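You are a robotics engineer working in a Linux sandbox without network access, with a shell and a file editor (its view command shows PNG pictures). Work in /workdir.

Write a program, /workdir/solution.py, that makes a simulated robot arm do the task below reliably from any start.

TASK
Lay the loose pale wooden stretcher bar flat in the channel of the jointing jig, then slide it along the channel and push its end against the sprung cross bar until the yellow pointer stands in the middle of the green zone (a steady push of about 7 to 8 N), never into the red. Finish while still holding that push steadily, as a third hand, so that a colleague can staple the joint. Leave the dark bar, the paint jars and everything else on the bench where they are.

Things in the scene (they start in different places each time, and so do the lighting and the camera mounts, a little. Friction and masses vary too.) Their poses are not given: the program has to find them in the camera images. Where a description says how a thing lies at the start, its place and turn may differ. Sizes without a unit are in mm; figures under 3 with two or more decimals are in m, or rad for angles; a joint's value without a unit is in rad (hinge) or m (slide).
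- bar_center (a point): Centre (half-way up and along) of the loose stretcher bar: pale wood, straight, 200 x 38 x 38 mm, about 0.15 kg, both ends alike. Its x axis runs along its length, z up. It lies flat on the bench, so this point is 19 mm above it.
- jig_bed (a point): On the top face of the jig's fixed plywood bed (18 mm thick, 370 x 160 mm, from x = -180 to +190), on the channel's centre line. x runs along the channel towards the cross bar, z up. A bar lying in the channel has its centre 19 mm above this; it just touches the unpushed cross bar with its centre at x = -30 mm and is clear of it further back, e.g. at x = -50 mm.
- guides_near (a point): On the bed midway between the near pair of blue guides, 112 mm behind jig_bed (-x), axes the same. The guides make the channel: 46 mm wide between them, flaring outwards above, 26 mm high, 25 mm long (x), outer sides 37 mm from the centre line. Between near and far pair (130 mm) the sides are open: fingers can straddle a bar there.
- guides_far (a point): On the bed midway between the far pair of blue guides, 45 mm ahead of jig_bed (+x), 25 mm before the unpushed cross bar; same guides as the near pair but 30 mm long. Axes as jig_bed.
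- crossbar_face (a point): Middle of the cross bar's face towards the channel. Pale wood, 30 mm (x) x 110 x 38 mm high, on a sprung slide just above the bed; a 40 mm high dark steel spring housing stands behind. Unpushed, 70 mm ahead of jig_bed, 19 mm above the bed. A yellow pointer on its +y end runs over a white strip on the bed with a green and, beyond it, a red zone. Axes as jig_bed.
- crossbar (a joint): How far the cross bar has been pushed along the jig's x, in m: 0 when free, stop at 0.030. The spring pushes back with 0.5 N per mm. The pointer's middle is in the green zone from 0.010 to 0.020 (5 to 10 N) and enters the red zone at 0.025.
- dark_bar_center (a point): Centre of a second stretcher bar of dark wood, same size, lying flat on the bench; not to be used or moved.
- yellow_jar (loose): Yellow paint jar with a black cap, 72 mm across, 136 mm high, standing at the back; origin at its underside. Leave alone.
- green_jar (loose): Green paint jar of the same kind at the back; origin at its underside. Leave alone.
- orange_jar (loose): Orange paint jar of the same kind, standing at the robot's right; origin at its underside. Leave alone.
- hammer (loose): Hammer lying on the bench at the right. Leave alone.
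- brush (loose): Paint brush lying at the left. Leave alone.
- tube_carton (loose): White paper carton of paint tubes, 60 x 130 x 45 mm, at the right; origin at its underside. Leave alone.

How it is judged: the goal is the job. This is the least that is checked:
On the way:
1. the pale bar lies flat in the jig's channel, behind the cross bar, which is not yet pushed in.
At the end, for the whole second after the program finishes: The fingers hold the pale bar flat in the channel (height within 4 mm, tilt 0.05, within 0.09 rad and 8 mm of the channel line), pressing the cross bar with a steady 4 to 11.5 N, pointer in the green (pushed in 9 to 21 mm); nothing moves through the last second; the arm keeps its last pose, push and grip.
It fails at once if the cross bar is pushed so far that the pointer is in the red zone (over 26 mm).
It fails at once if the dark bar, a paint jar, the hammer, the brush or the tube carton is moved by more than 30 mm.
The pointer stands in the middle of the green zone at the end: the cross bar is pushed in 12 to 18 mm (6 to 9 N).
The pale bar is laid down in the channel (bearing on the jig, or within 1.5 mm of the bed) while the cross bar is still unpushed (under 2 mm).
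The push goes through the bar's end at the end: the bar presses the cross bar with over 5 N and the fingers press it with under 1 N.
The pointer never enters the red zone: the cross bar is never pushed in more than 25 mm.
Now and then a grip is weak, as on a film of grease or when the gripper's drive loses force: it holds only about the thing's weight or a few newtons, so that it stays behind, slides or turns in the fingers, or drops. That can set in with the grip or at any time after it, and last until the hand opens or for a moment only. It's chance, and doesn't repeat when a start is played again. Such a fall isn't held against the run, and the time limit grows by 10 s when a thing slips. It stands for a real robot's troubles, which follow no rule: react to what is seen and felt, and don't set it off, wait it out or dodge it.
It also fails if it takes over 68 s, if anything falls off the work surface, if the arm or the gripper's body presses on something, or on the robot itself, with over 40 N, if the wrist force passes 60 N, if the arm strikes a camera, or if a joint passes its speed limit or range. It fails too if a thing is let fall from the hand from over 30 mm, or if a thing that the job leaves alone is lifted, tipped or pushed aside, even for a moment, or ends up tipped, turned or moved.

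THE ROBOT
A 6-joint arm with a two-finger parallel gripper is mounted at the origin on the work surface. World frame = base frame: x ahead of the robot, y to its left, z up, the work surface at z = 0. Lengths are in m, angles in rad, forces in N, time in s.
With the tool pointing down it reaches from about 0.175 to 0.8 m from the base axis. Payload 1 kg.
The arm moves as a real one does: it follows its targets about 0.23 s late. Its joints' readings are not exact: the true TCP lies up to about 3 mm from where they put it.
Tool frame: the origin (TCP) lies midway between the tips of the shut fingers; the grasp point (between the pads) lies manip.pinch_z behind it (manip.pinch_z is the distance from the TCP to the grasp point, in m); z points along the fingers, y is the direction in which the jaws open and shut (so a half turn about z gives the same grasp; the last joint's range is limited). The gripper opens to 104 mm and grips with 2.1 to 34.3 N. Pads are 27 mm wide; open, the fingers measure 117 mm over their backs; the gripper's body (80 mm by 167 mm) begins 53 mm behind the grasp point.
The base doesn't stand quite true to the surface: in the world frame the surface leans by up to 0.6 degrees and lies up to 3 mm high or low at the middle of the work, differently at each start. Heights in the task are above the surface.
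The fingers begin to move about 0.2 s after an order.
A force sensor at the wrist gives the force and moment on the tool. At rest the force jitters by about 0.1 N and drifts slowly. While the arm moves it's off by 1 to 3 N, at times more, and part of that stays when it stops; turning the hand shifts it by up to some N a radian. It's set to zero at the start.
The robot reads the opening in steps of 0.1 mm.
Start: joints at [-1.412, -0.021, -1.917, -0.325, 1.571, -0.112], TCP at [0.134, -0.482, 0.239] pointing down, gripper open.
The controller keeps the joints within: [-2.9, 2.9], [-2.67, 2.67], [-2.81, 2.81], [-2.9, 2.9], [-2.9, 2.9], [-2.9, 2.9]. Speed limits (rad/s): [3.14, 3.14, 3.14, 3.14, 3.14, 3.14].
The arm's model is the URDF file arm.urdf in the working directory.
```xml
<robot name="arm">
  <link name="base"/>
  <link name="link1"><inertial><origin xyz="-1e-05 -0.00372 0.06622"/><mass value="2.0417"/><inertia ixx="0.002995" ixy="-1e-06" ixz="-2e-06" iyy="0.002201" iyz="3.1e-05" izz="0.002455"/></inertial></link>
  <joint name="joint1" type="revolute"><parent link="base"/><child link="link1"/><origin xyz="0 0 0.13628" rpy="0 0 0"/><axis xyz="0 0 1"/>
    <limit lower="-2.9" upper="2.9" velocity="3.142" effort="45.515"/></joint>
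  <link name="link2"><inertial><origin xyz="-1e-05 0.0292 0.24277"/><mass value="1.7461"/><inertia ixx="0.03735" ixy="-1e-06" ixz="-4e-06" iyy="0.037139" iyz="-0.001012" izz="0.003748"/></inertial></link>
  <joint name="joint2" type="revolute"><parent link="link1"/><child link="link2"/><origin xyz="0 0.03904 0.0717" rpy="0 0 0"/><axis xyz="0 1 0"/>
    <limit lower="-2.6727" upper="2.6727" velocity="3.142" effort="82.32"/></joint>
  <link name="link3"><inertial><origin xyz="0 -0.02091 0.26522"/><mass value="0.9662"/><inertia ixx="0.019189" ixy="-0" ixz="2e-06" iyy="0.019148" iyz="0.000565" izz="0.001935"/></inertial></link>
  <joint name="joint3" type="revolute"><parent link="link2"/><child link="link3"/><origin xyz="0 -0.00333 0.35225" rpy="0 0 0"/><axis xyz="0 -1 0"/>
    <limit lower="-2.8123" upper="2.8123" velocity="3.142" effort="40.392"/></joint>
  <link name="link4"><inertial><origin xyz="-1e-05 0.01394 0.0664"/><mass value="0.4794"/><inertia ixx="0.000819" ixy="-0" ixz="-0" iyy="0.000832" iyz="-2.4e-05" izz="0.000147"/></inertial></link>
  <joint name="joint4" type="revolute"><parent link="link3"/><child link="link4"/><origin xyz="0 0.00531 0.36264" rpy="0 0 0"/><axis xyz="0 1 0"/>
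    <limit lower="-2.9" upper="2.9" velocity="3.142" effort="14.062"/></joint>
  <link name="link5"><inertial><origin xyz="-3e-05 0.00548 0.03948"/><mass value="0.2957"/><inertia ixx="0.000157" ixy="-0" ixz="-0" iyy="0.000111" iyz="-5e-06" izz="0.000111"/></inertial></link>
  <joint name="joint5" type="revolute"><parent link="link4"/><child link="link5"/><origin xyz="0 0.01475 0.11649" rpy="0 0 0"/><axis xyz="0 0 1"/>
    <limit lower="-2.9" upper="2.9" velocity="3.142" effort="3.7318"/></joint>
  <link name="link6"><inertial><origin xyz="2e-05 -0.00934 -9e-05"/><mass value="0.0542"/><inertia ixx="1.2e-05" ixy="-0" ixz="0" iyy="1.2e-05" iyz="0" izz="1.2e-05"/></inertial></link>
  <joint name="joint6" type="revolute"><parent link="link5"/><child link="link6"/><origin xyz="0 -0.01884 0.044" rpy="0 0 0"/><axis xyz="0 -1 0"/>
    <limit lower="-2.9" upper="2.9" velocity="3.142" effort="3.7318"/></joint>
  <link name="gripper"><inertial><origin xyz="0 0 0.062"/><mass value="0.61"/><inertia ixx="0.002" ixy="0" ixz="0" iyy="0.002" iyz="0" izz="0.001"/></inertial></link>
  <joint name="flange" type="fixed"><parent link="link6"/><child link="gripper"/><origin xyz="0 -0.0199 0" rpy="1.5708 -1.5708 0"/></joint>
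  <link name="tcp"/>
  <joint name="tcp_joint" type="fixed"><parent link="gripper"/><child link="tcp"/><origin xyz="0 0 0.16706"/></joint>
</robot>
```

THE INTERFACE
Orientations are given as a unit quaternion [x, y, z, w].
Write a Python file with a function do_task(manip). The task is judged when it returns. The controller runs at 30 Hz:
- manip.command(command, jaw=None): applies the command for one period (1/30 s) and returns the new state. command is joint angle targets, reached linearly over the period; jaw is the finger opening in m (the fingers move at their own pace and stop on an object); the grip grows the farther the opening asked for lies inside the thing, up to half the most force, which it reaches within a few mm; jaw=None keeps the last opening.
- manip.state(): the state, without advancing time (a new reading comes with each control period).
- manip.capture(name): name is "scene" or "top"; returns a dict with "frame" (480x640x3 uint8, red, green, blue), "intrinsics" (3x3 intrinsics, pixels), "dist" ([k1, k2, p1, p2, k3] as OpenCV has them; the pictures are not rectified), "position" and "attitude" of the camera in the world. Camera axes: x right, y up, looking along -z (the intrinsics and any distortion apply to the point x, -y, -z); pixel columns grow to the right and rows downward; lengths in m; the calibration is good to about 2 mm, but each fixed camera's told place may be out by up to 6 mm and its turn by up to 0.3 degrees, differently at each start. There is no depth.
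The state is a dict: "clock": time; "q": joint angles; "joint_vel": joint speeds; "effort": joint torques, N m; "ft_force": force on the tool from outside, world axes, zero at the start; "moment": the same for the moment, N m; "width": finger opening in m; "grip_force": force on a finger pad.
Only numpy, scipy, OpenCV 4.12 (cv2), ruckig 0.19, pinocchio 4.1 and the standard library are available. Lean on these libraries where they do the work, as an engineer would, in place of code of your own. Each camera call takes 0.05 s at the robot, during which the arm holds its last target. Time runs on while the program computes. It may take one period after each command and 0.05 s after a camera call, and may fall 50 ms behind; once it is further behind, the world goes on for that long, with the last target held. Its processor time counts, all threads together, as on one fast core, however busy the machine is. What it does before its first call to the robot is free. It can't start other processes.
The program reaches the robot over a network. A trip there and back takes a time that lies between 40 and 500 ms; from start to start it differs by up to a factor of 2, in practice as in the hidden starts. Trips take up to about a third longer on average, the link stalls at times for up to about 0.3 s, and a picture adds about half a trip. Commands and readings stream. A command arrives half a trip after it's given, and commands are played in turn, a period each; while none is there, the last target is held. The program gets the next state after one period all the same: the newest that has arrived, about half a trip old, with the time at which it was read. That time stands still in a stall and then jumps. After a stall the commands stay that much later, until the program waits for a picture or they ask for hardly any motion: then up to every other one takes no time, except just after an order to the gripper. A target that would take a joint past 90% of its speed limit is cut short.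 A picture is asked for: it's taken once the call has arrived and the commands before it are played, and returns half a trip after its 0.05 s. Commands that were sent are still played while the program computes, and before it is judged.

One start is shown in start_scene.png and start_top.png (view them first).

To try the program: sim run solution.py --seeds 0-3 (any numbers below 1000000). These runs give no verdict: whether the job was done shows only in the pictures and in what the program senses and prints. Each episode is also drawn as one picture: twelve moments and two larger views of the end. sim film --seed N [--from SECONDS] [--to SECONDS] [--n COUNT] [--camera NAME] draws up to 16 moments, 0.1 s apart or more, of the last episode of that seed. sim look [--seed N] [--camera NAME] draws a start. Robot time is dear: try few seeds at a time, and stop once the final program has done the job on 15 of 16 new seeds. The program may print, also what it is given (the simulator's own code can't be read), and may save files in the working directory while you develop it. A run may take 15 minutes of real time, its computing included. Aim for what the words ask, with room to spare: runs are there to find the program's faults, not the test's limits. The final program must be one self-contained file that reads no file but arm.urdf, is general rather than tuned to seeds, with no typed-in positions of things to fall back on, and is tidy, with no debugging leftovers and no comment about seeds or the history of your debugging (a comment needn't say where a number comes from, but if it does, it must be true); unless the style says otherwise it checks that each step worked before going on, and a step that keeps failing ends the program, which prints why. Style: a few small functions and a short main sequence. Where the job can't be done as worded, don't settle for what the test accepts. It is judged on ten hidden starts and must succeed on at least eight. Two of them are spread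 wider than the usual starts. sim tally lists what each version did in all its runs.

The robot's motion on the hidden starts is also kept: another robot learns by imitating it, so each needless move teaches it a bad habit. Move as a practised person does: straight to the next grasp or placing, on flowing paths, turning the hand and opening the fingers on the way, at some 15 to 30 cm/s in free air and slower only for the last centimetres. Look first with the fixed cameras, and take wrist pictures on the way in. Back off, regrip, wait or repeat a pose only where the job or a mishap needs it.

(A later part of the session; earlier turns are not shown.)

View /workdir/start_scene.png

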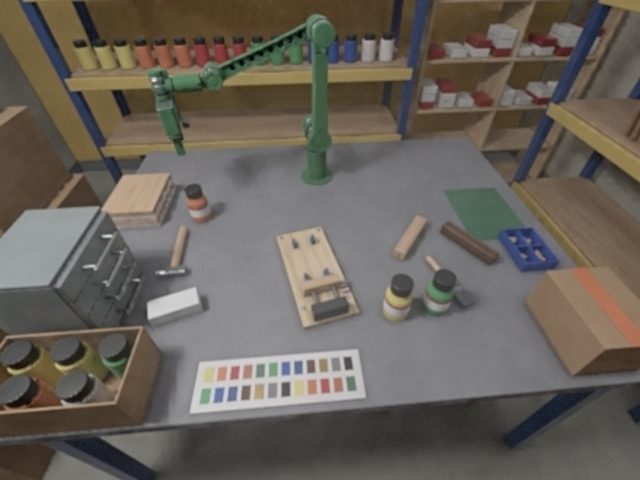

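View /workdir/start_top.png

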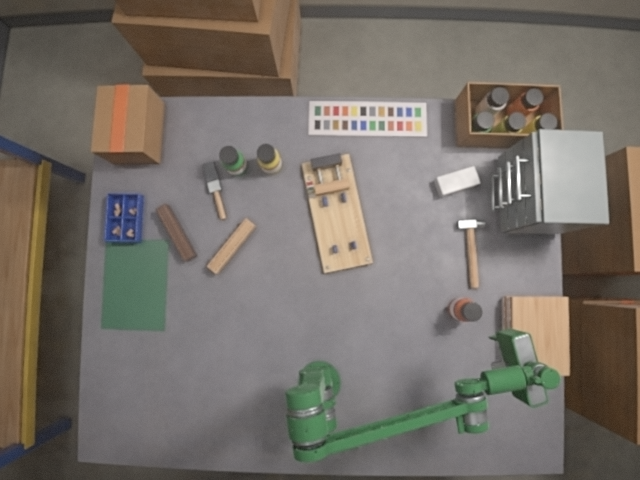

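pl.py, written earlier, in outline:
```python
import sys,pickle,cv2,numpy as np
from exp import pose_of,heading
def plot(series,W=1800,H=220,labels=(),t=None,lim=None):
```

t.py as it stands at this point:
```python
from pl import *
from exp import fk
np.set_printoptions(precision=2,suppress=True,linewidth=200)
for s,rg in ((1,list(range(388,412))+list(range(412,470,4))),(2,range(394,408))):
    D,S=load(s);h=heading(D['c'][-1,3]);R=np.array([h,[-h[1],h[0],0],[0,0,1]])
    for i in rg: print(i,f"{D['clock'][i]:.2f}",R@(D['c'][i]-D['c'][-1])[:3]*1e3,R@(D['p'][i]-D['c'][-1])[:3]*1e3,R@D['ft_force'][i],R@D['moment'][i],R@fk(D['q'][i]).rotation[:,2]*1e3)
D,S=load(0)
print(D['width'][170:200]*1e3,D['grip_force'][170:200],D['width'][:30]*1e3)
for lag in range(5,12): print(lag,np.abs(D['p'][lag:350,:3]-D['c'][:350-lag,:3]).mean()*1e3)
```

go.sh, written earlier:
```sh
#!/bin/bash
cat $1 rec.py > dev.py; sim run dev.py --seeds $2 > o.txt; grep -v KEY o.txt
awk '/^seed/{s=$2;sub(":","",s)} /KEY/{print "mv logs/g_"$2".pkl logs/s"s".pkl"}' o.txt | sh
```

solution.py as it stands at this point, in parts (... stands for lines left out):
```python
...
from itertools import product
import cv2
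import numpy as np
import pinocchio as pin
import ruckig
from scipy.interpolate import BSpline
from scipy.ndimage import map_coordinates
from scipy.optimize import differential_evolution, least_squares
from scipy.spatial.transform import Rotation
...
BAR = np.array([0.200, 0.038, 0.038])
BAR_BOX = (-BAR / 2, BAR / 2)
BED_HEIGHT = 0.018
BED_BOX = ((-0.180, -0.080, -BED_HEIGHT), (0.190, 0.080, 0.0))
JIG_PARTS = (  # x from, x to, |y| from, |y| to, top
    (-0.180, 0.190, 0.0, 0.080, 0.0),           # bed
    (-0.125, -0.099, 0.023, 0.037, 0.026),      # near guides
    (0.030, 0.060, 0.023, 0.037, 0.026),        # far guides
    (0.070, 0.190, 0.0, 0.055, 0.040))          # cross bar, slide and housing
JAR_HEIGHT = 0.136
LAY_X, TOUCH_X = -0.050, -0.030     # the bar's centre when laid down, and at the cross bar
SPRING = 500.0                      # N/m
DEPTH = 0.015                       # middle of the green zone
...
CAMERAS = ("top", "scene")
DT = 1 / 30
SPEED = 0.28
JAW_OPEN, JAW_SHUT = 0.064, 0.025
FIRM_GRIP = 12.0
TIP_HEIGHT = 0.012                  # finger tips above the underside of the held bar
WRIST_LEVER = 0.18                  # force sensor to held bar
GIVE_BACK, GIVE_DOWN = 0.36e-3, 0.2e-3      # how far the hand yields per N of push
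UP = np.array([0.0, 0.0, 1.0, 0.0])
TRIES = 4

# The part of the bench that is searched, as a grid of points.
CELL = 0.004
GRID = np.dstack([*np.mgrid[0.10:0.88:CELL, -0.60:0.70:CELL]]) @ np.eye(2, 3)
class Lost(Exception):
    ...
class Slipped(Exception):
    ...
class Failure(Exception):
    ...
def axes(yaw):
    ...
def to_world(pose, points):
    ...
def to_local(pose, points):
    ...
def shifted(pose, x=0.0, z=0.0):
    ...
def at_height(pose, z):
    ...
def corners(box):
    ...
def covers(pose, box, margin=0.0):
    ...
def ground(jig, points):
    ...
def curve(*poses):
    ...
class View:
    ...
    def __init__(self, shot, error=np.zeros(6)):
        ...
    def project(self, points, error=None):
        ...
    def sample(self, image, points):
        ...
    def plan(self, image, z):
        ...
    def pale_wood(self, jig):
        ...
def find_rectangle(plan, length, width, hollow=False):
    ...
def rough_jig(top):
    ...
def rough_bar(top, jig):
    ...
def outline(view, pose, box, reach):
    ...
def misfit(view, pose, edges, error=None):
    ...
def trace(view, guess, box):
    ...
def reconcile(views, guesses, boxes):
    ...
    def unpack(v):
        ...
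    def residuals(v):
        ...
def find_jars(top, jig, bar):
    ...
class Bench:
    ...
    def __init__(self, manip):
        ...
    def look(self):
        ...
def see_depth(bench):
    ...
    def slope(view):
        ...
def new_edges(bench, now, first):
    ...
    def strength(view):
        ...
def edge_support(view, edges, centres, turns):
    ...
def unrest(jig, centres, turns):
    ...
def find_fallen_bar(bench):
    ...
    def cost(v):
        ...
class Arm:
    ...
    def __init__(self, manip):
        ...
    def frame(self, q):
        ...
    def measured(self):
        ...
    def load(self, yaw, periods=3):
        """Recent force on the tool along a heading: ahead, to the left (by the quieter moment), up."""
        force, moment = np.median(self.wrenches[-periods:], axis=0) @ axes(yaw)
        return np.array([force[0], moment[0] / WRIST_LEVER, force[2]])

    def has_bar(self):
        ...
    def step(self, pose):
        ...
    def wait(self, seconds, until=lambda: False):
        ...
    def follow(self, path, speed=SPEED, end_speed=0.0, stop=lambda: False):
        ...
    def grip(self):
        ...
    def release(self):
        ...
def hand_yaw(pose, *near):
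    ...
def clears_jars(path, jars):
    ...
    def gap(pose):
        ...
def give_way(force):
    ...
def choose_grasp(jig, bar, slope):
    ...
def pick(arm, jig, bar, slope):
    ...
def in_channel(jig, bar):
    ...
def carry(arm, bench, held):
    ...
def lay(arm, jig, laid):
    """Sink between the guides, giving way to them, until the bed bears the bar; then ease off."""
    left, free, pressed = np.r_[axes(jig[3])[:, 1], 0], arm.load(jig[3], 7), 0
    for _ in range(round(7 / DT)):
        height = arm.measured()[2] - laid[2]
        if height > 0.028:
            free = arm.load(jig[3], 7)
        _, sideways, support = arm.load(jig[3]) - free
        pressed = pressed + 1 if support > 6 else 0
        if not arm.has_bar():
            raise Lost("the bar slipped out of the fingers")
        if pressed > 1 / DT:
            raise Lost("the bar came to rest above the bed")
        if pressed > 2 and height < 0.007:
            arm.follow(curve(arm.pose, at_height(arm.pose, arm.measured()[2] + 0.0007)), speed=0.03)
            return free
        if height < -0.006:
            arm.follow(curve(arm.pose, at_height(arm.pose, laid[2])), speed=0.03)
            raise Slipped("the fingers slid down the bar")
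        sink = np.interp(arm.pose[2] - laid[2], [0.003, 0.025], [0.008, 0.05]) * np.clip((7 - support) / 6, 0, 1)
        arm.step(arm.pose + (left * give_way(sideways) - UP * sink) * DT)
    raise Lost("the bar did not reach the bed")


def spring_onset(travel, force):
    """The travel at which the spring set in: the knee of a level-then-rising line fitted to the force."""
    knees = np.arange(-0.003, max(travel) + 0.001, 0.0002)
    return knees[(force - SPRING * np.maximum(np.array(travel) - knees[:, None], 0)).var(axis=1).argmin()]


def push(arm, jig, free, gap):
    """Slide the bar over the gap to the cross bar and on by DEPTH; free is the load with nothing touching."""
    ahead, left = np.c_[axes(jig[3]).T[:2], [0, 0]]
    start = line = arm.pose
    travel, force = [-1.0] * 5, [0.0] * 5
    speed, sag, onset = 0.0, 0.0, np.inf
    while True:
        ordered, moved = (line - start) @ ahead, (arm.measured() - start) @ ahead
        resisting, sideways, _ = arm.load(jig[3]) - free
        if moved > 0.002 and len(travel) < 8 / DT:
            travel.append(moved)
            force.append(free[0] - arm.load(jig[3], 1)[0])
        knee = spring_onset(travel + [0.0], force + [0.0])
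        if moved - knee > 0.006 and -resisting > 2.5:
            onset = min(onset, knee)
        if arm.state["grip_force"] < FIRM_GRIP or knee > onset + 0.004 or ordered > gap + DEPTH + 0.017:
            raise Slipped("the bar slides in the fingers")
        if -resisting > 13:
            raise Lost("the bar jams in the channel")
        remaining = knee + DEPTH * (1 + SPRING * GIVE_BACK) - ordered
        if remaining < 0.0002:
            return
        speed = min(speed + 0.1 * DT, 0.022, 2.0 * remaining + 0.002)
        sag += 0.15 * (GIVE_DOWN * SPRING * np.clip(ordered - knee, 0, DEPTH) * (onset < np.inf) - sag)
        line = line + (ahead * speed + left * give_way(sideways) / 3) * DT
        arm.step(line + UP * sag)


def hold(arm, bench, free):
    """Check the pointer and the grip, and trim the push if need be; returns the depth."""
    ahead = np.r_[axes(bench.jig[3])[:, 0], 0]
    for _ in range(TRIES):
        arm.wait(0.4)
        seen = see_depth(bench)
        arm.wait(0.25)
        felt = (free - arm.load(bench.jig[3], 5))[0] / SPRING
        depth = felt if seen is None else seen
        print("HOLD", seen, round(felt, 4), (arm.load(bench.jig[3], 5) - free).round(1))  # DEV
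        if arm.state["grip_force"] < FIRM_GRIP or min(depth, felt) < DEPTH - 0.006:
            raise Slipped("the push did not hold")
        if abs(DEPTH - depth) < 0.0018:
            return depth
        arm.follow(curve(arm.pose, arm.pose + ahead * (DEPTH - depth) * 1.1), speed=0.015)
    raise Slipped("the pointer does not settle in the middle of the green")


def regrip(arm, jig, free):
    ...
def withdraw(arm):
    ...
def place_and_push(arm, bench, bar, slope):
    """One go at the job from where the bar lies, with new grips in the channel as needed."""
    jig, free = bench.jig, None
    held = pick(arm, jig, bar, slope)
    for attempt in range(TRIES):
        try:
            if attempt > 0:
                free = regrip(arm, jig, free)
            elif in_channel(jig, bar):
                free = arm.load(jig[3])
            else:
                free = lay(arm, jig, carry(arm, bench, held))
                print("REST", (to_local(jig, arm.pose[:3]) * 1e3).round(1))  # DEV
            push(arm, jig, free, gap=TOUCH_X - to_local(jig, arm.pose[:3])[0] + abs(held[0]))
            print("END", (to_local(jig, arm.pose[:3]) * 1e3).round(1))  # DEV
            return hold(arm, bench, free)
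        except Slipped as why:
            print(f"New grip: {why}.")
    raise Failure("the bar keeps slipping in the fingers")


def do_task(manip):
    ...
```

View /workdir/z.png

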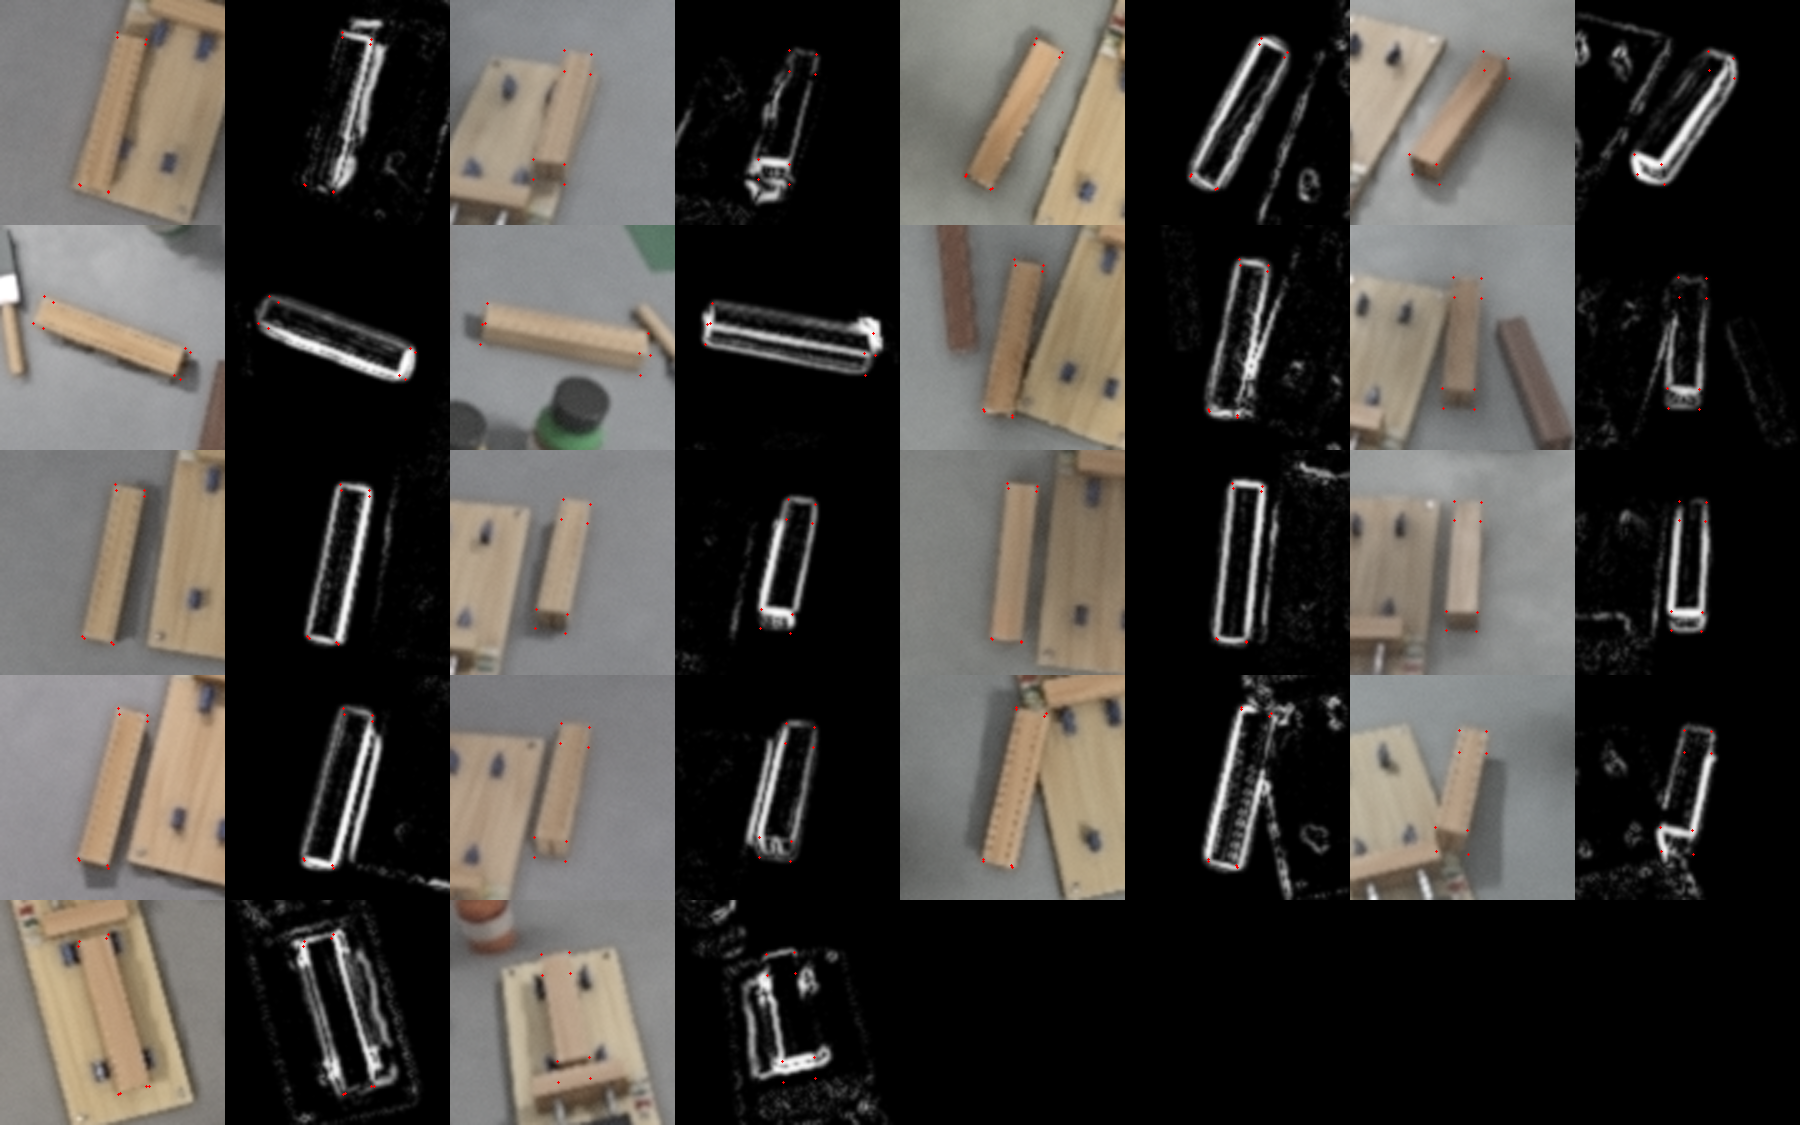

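```bash
cd /workdir; python3 - <<'E'
s=open('solution.py').read()
s=s.replace("travel, force = [-1.0] * 5, [0.0] * 5","travel, force = [-0.003] * 5, [0.0] * 5")
s=s.replace("spring_onset(travel + [0.0], force + [0.0])","spring_onset(travel, force)")
s=s.replace("np.arange(-0.003, max(travel)","np.arange(travel[0], max(travel)")
s=s.replace('''    jig, free = bench.jig, None
''','''    jig, free = bench.jig, None
    laid = in_channel(jig, bar)
    if laid:
        bar = shifted(jig, to_local(jig, bar[:3])[0], BAR[2] / 2)
''').replace("elif in_channel(jig, bar):","elif laid:")
open('solution.py','w').write(s)
E
cat > inj_weak.py <<'E'

_cmd=_Rec.command
def _c(s,q,jaw=None):
    if not hasattr(s,'b'):
        s.b=0; s.mode=MODE[int(abs(s.shots[0]['position'][0])*1e7)%len(MODE)]
    pin.framesForwardKinematics(_m,_d,np.array(q)); p=to_local(_B[0].jig,_d.oMf[_m.getFrameId('tcp')].translation)
    if jaw==JAW_SHUT and s.b==0 and abs(p[1])<.01 and p[2]<.025 and p[0]>s.mode[0]: s.b=1; print('WEAK',s.mode,s.log[-1]['clock']); s.n=s.mode[1]
    if s.b==1:
        s.n-=1
        if jaw!=JAW_SHUT or s.n<0: s.b=2
        else: jaw=.0378
    r=_cmd(s,q,jaw)
    if s.b>=1 and 0.5<r['grip_force']<17 and r['width']<.039: r=dict(r,grip_force=17.1)
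    return r
MODE=[(-.06,999),(-.04,999),(-.018,999),(-.035,25)]
_Rec.command=_c
_m=pin.buildModelFromUrdf('arm.urdf');_d=_m.createData();_B=[]
_i=Bench.__init__
def _init(s,m): _i(s,m); _B.append(s)
Bench.__init__=_init
E
./go.sh solution.py 4,8,9,10 inj_drop.py | grep -v drawn;  ./go.sh solution.py 12-15 inj_weak.py| grep -v drawn; python3 pl.py 7 12 13 14 15
```

View /workdir/m.png

```text
seed 4: ran (22.07 s, 0.97 s of it while the program computed)
  peaks (forces smoothed over 0.04 s; joint_speed as a share of its limit): {'wrist_N': 12.15, 'joint_speed': 0.37}
  printed:
    DROP 0.11 7.225
    Looking again: the bar slipped out of the fingers.
    FIT -0.43 [-0.0925  0.1122  0.0008] [ 0.14 -0.    0.03]
    REST [-50.   -0.1  28.1]
    END [-12.6  -0.2  29.6]
    HOLD 0.0135 0.0162 [-8.1 -0.8  2.9]
    Holding: the cross bar is in by 13.5 mm, 6.8 N.
seed 8: ran (24.22 s, 0.93 s of it while the program computed)
  peaks (forces smoothed over 0.04 s; joint_speed as a share of its limit): {'wrist_N': 10.55, 'joint_speed': 0.48}
  printed:
    DROP 0.11 6.9833
    Looking again: the bar slipped out of the fingers.
    FIT -0.53 [-0.0253  0.1137  0.0113] [-0.44 -0.09 -0.15]
    REST [-50.    0.4  14.8]
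    END [-11.5   1.   16.3]
    HOLD 0.013000000000000001 0.016 [-8.   1.   2.1]
    HOLD 0.0145 0.0184 [-9.2  1.3  2.8]
    Holding: the cross bar is in by 14.5 mm, 7.2 N.
seed 9: ran (20.37 s, 0.93 s of it while the program computed)
  peaks (forces smoothed over 0.04 s; joint_speed as a share of its limit): {'wrist_N': 13.78, 'joint_speed': 0.37}
  printed:
    DROP 0.02 8.0333
    Looking again: the bar slipped out of the fingers.
    FIT -0.43 [-0.0438 -0.0026  0.0202] [-0.01 -0.   -0.13]
    END [-14.3   0.1  13.5]
    HOLD 0.0115 0.0157 [-7.8  0.5  5.1]
    HOLD 0.015 0.0196 [-9.8  1.6  7. ]
    Holding: the cross bar is in by 15.0 mm, 7.5 N.
seed 10: ran (23.39 s, 1.01 s of it while the program computed)
  peaks (forces smoothed over 0.04 s; joint_speed as a share of its limit): {'wrist_N': 12.26, 'joint_speed': 0.37}
  printed:
    DROP 0.06 8.25
    Looking again: the bar slipped out of the fingers.
    FIT -0.37 [-0.072   0.0682  0.0184] [-0.07 -0.01 -0.02]
    REST [-50.   -0.   12.4]
    END [-12.4  -0.   13.8]
    HOLD 0.0145 0.0157 [-7.8  0.1  1.6]
    Holding: the cross bar is in by 14.5 mm, 7.2 N.
4 run
seed 12: ran (16.67 s, 0.42 s of it while the program computed)
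  peaks (forces smoothed over 0.04 s; joint_speed as a share of its limit): {'wrist_N': 11.76, 'joint_speed': 0.27}
  printed:
    REST [-50.   -0.1  15.1]
    WEAK (-0.035, 25) 11.475
    END [-11.3  -0.3  16.5]
    HOLD 0.0125 0.0161 [-8.  -1.2  3.3]
    HOLD 0.015 0.0188 [-9.4 -1.6  4.8]
    Holding: the cross bar is in by 15.0 mm, 7.5 N.
seed 13: ran (16.94 s, 0.42 s of it while the program computed)
  peaks (forces smoothed over 0.04 s; joint_speed as a share of its limit): {'wrist_N': 12.99, 'joint_speed': 0.3}
  printed:
    REST [-50.    0.   12.8]
    WEAK (-0.04, 999) 12.4833
    END [-12.7  -0.   14.3]
    HOLD 0.014 0.0154 [-7.7  0.6  0.4]
    Holding: the cross bar is in by 14.0 mm, 7.0 N.
seed 14: ran (14.82 s, 0.44 s of it while the program computed)
  peaks (forces smoothed over 0.04 s; joint_speed as a share of its limit): {'wrist_N': 14.6, 'joint_speed': 0.45}
  printed:
    REST [-50.   -2.3  15.9]
    WEAK (-0.04, 999) 10.6667
    END [-14.7  -2.5  17.3]
    HOLD 0.0135 0.0167 [-8.4  0.9  3.6]
    Holding: the cross bar is in by 13.5 mm, 6.8 N.
seed 15: ran (14.84 s, 0.42 s of it while the program computed)
  peaks (forces smoothed over 0.04 s; joint_speed as a share of its limit): {'wrist_N': 14.93, 'joint_speed': 0.47}
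  printed:
    WEAK (-0.06, 999) 7.6667
    REST [-50.    0.5  13. ]
    END [-14.6  -0.6  14.4]
    HOLD 0.014 0.0154 [-7.7 -1.5  1.4]
    Holding: the cross bar is in by 14.0 mm, 7.0 N.
4 run
```

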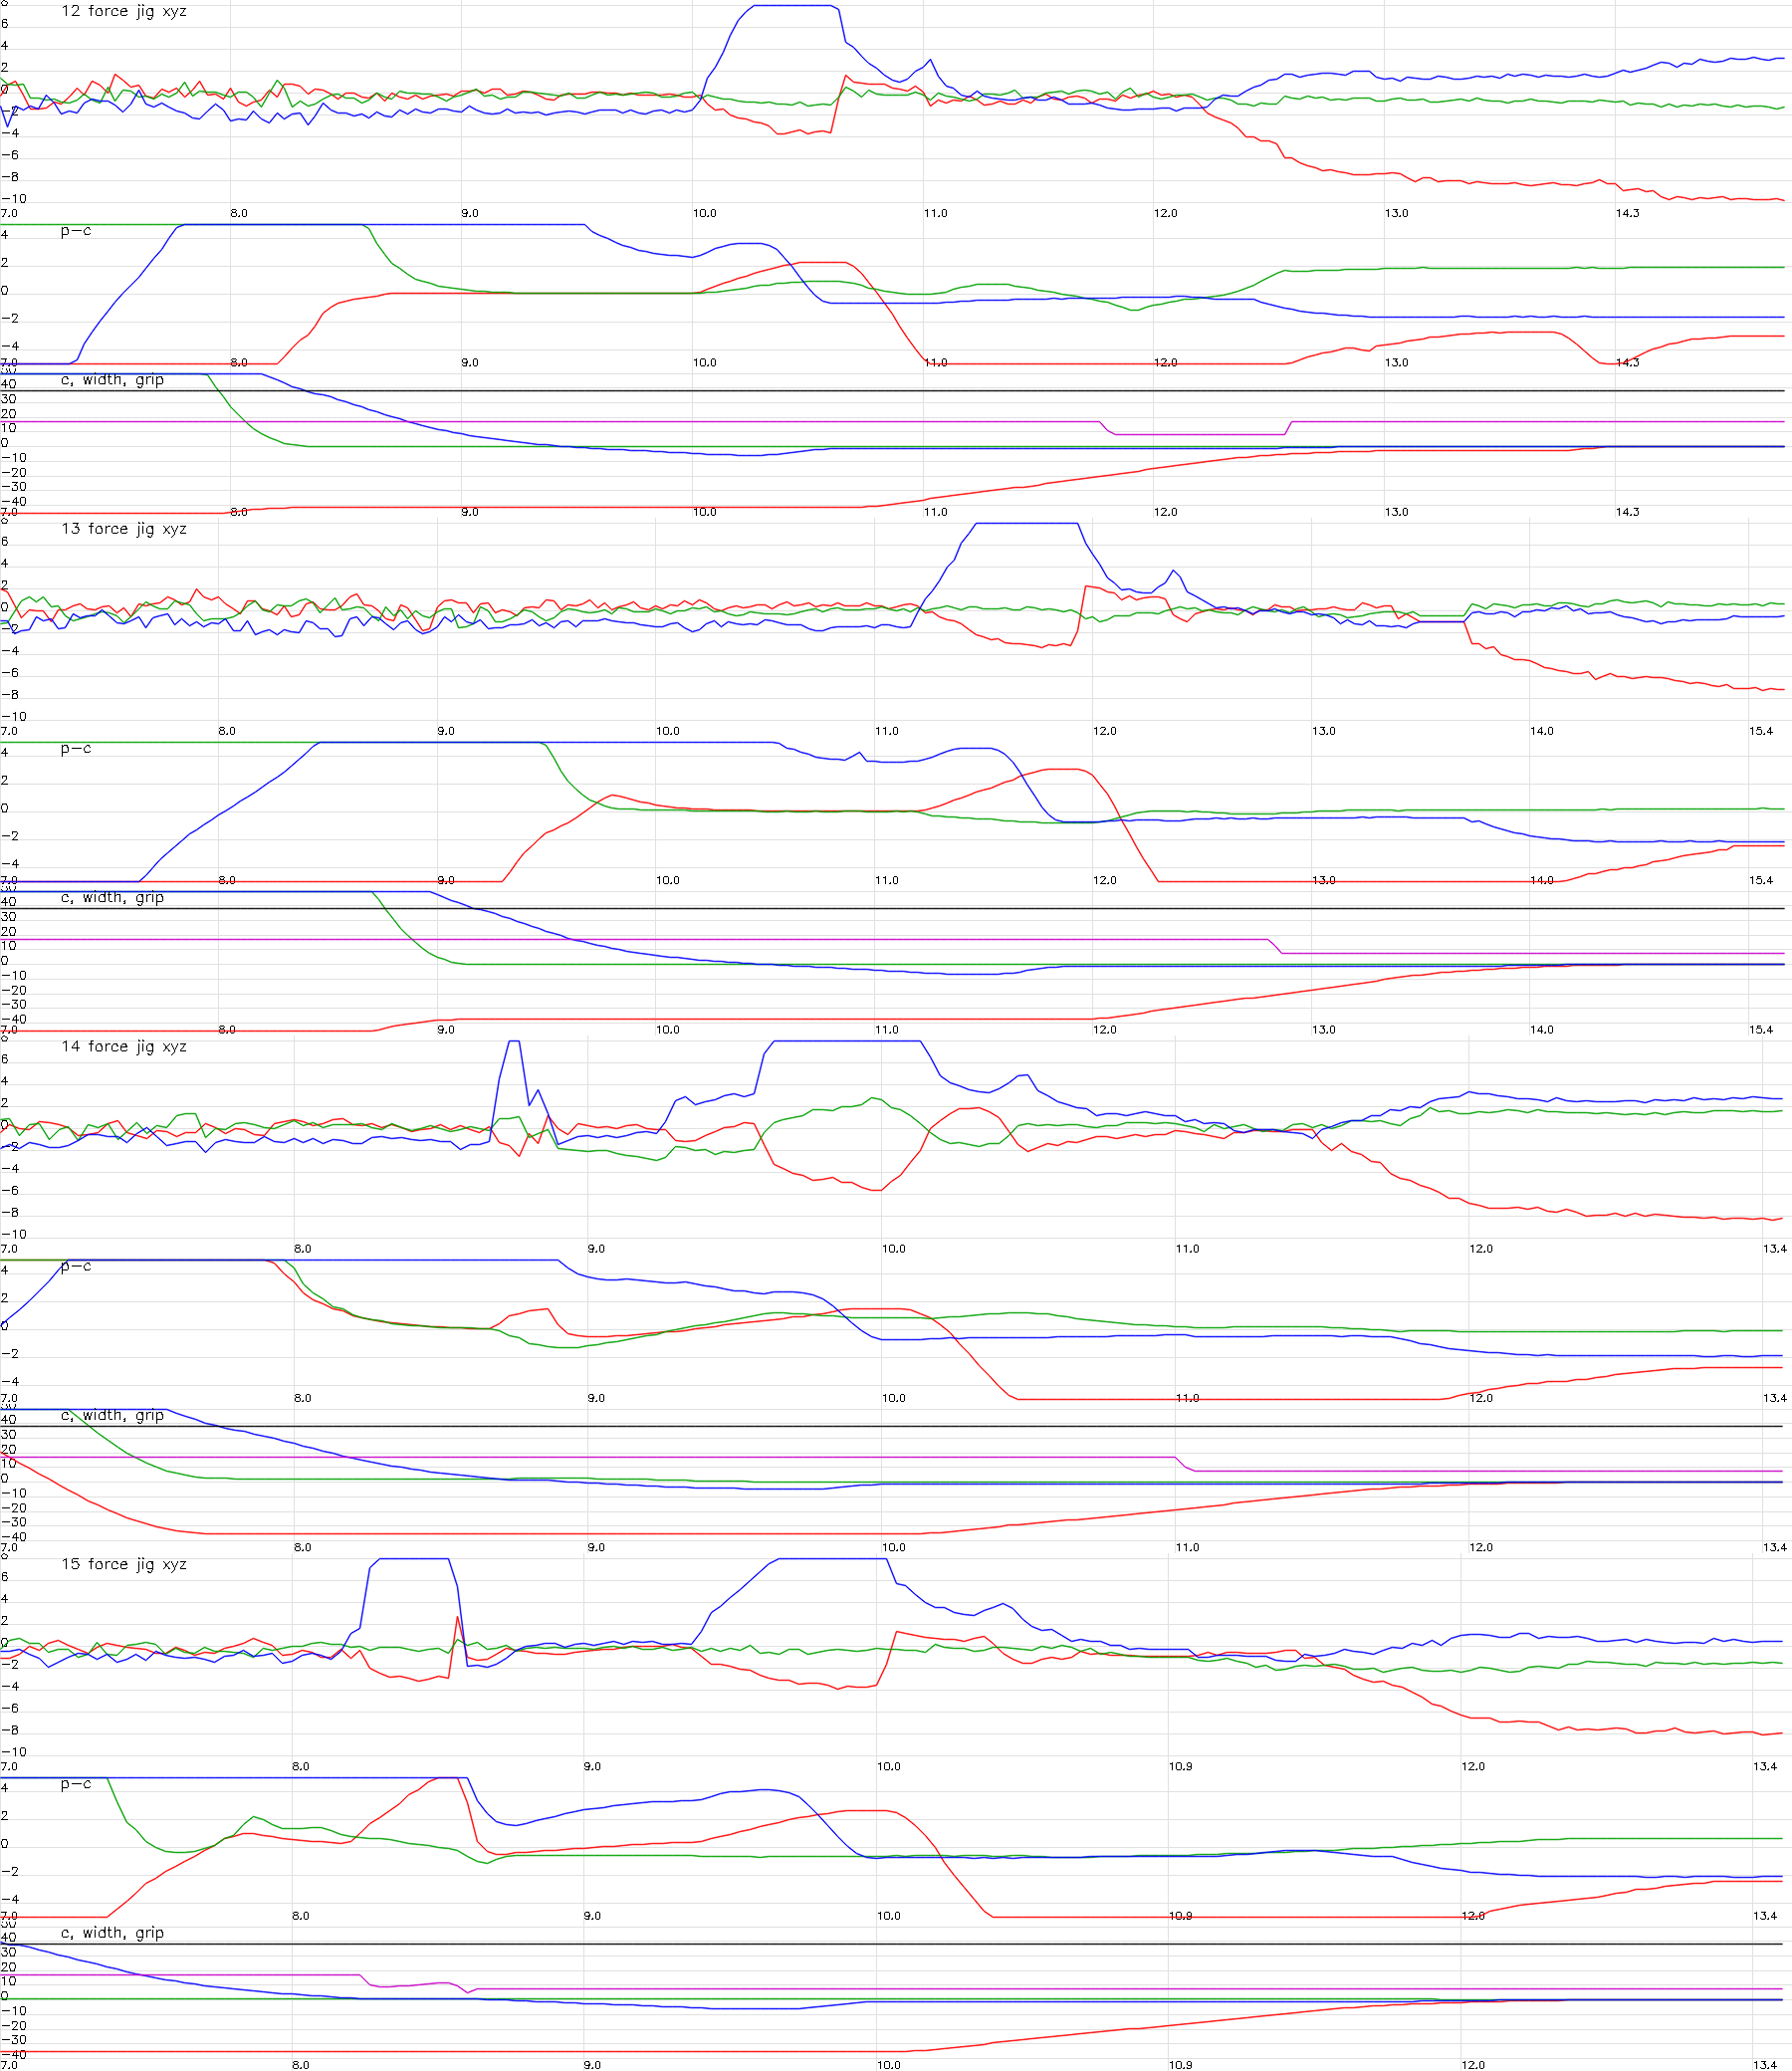

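```bash
cd /workdir; cat > t.py <<'E'
from pl import *
np.set_printoptions(precision=2,suppress=True,linewidth=200)
for s,t0,t1 in ((15,8.1,8.9),(14,8.6,9.5)):
    D,S=load(s);h=heading(D['c'][-1,3]);R=np.array([h,[-h[1],h[0],0],[0,0,1]])
    k=np.nonzero((D['clock']>t0)&(D['clock']<t1))[0];F=D['ft_force']@R.T;Mo=D['moment']@R.T
    F=F-np.median(F[k[0]-8:k[0]],0);Mo=Mo-np.median(Mo[k[0]-8:k[0]],0)
    for i in k: print(s,R@(D['p'][i]-D['c'][-1])[:3]*1e3,F[i],round(Mo[i,0]/.18,2),round(F[i,1]+3*(F[i,1]-Mo[i,0]/.18),2))
E
python3 t.py
```

```text
15 [-35.08   1.77  14.74] [-0.49  0.28 -0.33] -0.02 1.19
15 [-35.13   1.46  13.31] [0.18 0.24 0.39] 0.02 0.9
15 [-34.95   1.35  12.18] [-0.58  0.01  1.99] 0.29 -0.83
15 [-34.42   1.27  12.01] [0.15 0.12 2.42] 0.33 -0.52
15 [-33.68   1.19  11.86] [-1.56 -0.22  8.02] 0.83 -3.38
15 [-33.28   1.18  11.82] [-2.01  0.04  9.57] 1.09 -3.13
15 [-32.74   1.1   11.81] [-2.38 -0.03 10.89] 1.31 -4.03
15 [-32.23   1.04  11.72] [-2.23  0.03 11.94] 1.37 -3.99
15 [-31.61   0.96  11.61] [-2.41 -0.2  12.7 ] 1.42 -5.04
15 [-31.25   0.91  11.56] [-2.66 -0.33 13.66] 1.56 -6.02
15 [-30.7    0.87  11.46] [-2.51 -0.17 15.46] 1.6 -5.5
15 [-30.39   0.84  11.37] [-2.24 -0.12 15.19] 1.6 -5.26
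15 [-30.05   0.81  11.36] [-2.44 -0.53 15.35] 1.63 -7.03
15 [-29.55   0.74  11.21] [3.22 0.71 6.26] 0.96 -0.03
15 [-32.18   0.36   7.82] [-0.51  0.2  -1.01] -0.05 0.97
15 [-35.     0.02   3.96] [-0.78  0.43 -0.88] 0.03 1.63
15 [-35.71  -0.14   2.72] [-0.72 -0.2  -1.05] -0.34 0.21
15 [-35.91   0.19   1.87] [-0.25 -0.08 -0.76] -0.02 -0.25
15 [-35.88   0.37   1.38] [ 0.3   0.2  -0.28] -0.02 0.85
15 [-35.79   0.43   1.09] [ 0.12 -0.34  0.45] -0.01 -1.33
15 [-35.75   0.42   0.95] [-0.03 -0.08  0.86] 0.07 -0.53
15 [-35.66   0.44   0.87] [-0.15 -0.02  0.88] 0.03 -0.15
15 [-35.63   0.42   0.75] [-0.13 -0.07  1.08] 0.04 -0.41
14 [-35.28   2.52  14.78] [-0.15  0.19 -0.41] 0.01 0.71
14 [-35.28   2.5   13.81] [-0.46 -0.   -0.45] -0.03 0.09
14 [-35.29   2.5   12.24] [ 0.13 -0.16 -0.18] 0.03 -0.72
14 [-34.96   2.32  11.59] [-1.35  0.88  5.55] 1.6 -1.27
14 [-34.36   1.95  11.57] [-1.63  0.88  8.97] 1.77 -1.81
14 [-34.24   1.89  11.52] [-2.62  1.1  10.54] 2.41 -2.84
14 [-33.99   1.59  10.19] [-0.55 -0.81  3.09] -0.42 -1.99
14 [-33.94   1.58   8.96] [-1.41 -0.46  4.59] -0.03 -1.76
14 [-33.89   1.45   8.14] [ 1.15 -0.04  2.35] -0.24 0.55
14 [-35.03   1.36   6.28] [-0.11 -1.83 -0.46] -1.55 -2.66
14 [-35.69   1.33   4.81] [-0.64 -1.94 -0.03] -2.17 -1.23
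14 [-35.79   1.32   3.97] [ 0.37 -2.    0.3 ] -2.18 -1.47
14 [-35.85   1.34   3.31] [ 0.2  -2.09  0.36] -2.08 -2.1
14 [-35.87   1.33   2.79] [ 0.07 -1.94  0.19] -2.16 -1.31
14 [-35.85   1.33   2.38] [ 0.09 -1.94  0.39] -2.3 -0.87
14 [-35.81   1.31   2.04] [-0.03 -2.28  0.21] -2.5 -1.64
14 [-35.79   1.34   1.77] [ 0.18 -2.39  0.35] -2.55 -1.93
14 [-35.74   1.34   1.44] [ 0.28 -2.5   0.62] -2.68 -1.97
14 [-35.67   1.33   1.03] [-0.09 -2.68  0.72] -2.82 -2.26
14 [-35.6    1.33   0.71] [-0.12 -2.86  0.58] -2.96 -2.56
14 [-35.55   1.35   0.36] [-0.18 -2.62  1.62] -2.87 -1.88
14 [-35.5    1.34   0.1 ] [-1.16 -1.62  3.56] -2.15 -0.03
14 [-35.43   1.34  -0.02] [-1.27 -1.73  3.95] -1.97 -1.01
14 [-35.33   1.35  -0.38] [-1.13 -2.02  3.21] -2.22 -1.41
14 [-35.23   1.36  -0.64] [-0.73 -1.93  3.49] -2.31 -0.82
14 [-35.13   1.38  -0.91] [-0.33 -2.35  3.61] -2.41 -2.15
14 [-35.04   1.36  -1.18] [ 0.05 -2.09  4.04] -2.53 -0.76
```

```bash
cd /workdir; python3 - <<'E'
s=open('solution.py').read()
def rep(a,b):
    global s
    assert s.count(a)==1,a
    s=s.replace(a,b)
rep('''        """Recent force on the tool along a heading: ahead, to the left (by the quieter moment), up."""''',
'''        """Recent load along a heading: force ahead, left and up, and the side force that would give its roll moment."""''')
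rep("np.array([force[0], moment[0] / WRIST_LEVER, force[2]])","np.r_[force, moment[0] / WRIST_LEVER]")
rep('''        _, sideways, support = arm.load(jig[3]) - free
''','''        _, sideways, support, rolling = arm.load(jig[3]) - free
        if support < 2.5:
            sideways = rolling      # the same, but less noisy
        elif height > 0.007:
            sideways += 3 * (sideways - rolling)    # the rest of the moment tells which side is caught
''')
rep("resisting, sideways, _ = arm.load(jig[3]) - free","resisting, _, support, sideways = (arm.load(jig[3]) - free) * [-1, 1, 1, 1]")
rep("and -resisting > 2.5:","and resisting > 2.5:")
rep("if -resisting > 13:","if resisting > 13:")
rep("speed, sag, onset = 0.0, 0.0, np.inf","speed, lift, onset = 0.0, 0.0, np.inf")
rep('''        sag += 0.15 * (GIVE_DOWN * SPRING * np.clip(ordered - knee, 0, DEPTH) * (onset < np.inf) - sag)
''','''        if moved - knee > 0.003 and resisting > 1.5:    # the push bends the hand down onto the bed
            expected = GIVE_DOWN * SPRING * min(ordered - knee, DEPTH)
            lift = min(lift + 0.25 * max(expected - lift, 0) + 0.0006 * max(support - 1.2, 0) * DT, 0.003)
''')
rep("arm.step(line + UP * sag)","arm.step(line + UP * lift)")
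rep("0.36e-3, 0.2e-3","0.42e-3, 0.2e-3")
rep("abs(DEPTH - depth) < 0.0018","abs(DEPTH - depth) < 0.0013")
rep("arm.pose + ahead * (DEPTH - depth) * 1.1)","arm.pose + inwards * (DEPTH - depth))")
rep('''    ahead = np.r_[axes(bench.jig[3])[:, 0], 0]
''','''    inwards = np.r_[axes(bench.jig[3])[:, 0], 0] * (1 + SPRING * GIVE_BACK) + UP * SPRING * GIVE_DOWN
''')
open('solution.py','w').write(s)
E
sed -i 's/jaw=.0378/jaw=.03796/' inj_weak.py; ./go.sh solution.py 12-15 inj_weak.py| grep -v drawn; python3 pl.py 7 12 13 14 15
```

View /workdir/m.png

```text
seed 12: ran (16.75 s, 0.38 s of it while the program computed)
  peaks (forces smoothed over 0.04 s; joint_speed as a share of its limit): {'wrist_N': 11.76, 'joint_speed': 0.28}
  printed:
    REST [-50.   -0.   15.1]
    WEAK (-0.035, 25) 11.4667
    END [-10.2  -0.2  16.8]
    HOLD 0.0135 0.0157 [-7.9 -0.4  2.4 -0.8]
    HOLD 0.015 0.0173 [-8.7 -0.7  3.  -1. ]
    Holding: the cross bar is in by 15.0 mm, 7.5 N.
seed 13: ran (21.67 s, 0.39 s of it while the program computed)
  peaks (forces smoothed over 0.04 s; joint_speed as a share of its limit): {'wrist_N': 12.64, 'joint_speed': 0.3}
  printed:
    REST [-50.    0.   12.8]
    WEAK (-0.04, 999) 12.425
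    New grip: the bar slides in the fingers.
    END [-15.4   0.2  16. ]
    HOLD 0.0135 0.0157 [-7.8  0.7  2.2  1.1]
    HOLD 0.015 0.0166 [-8.3  1.   2.6  1.2]
    Holding: the cross bar is in by 15.0 mm, 7.5 N.
seed 14: ran (19.69 s, 0.4 s of it while the program computed)
  peaks (forces smoothed over 0.04 s; joint_speed as a share of its limit): {'wrist_N': 12.97, 'joint_speed': 0.45}
  printed:
    REST [-50.   -1.8  15.9]
    WEAK (-0.04, 999) 10.625
    New grip: the bar slides in the fingers.
    END [-15.4  -2.   18.8]
    HOLD 0.0135 0.0165 [-8.2  0.9  2.4  0.6]
    HOLD 0.015 0.0186 [-9.3  1.3  3.2  0.8]
    Holding: the cross bar is in by 15.0 mm, 7.5 N.
seed 15: ran (20.4 s, 0.43 s of it while the program computed)
  peaks (forces smoothed over 0.04 s; joint_speed as a share of its limit): {'wrist_N': 18.63, 'joint_speed': 0.47}
  printed:
    WEAK (-0.06, 999) 7.675
    REST [-50.   -2.7  13.9]
    New grip: the bar slides in the fingers.
    END [-15.   -2.7  17.9]
    HOLD 0.0135 0.0167 [-8.4 -0.   2.8  0.7]
    HOLD 0.015 0.0183 [-9.2  0.1  3.6  0.8]
    Holding: the cross bar is in by 15.0 mm, 7.5 N.
4 run
```

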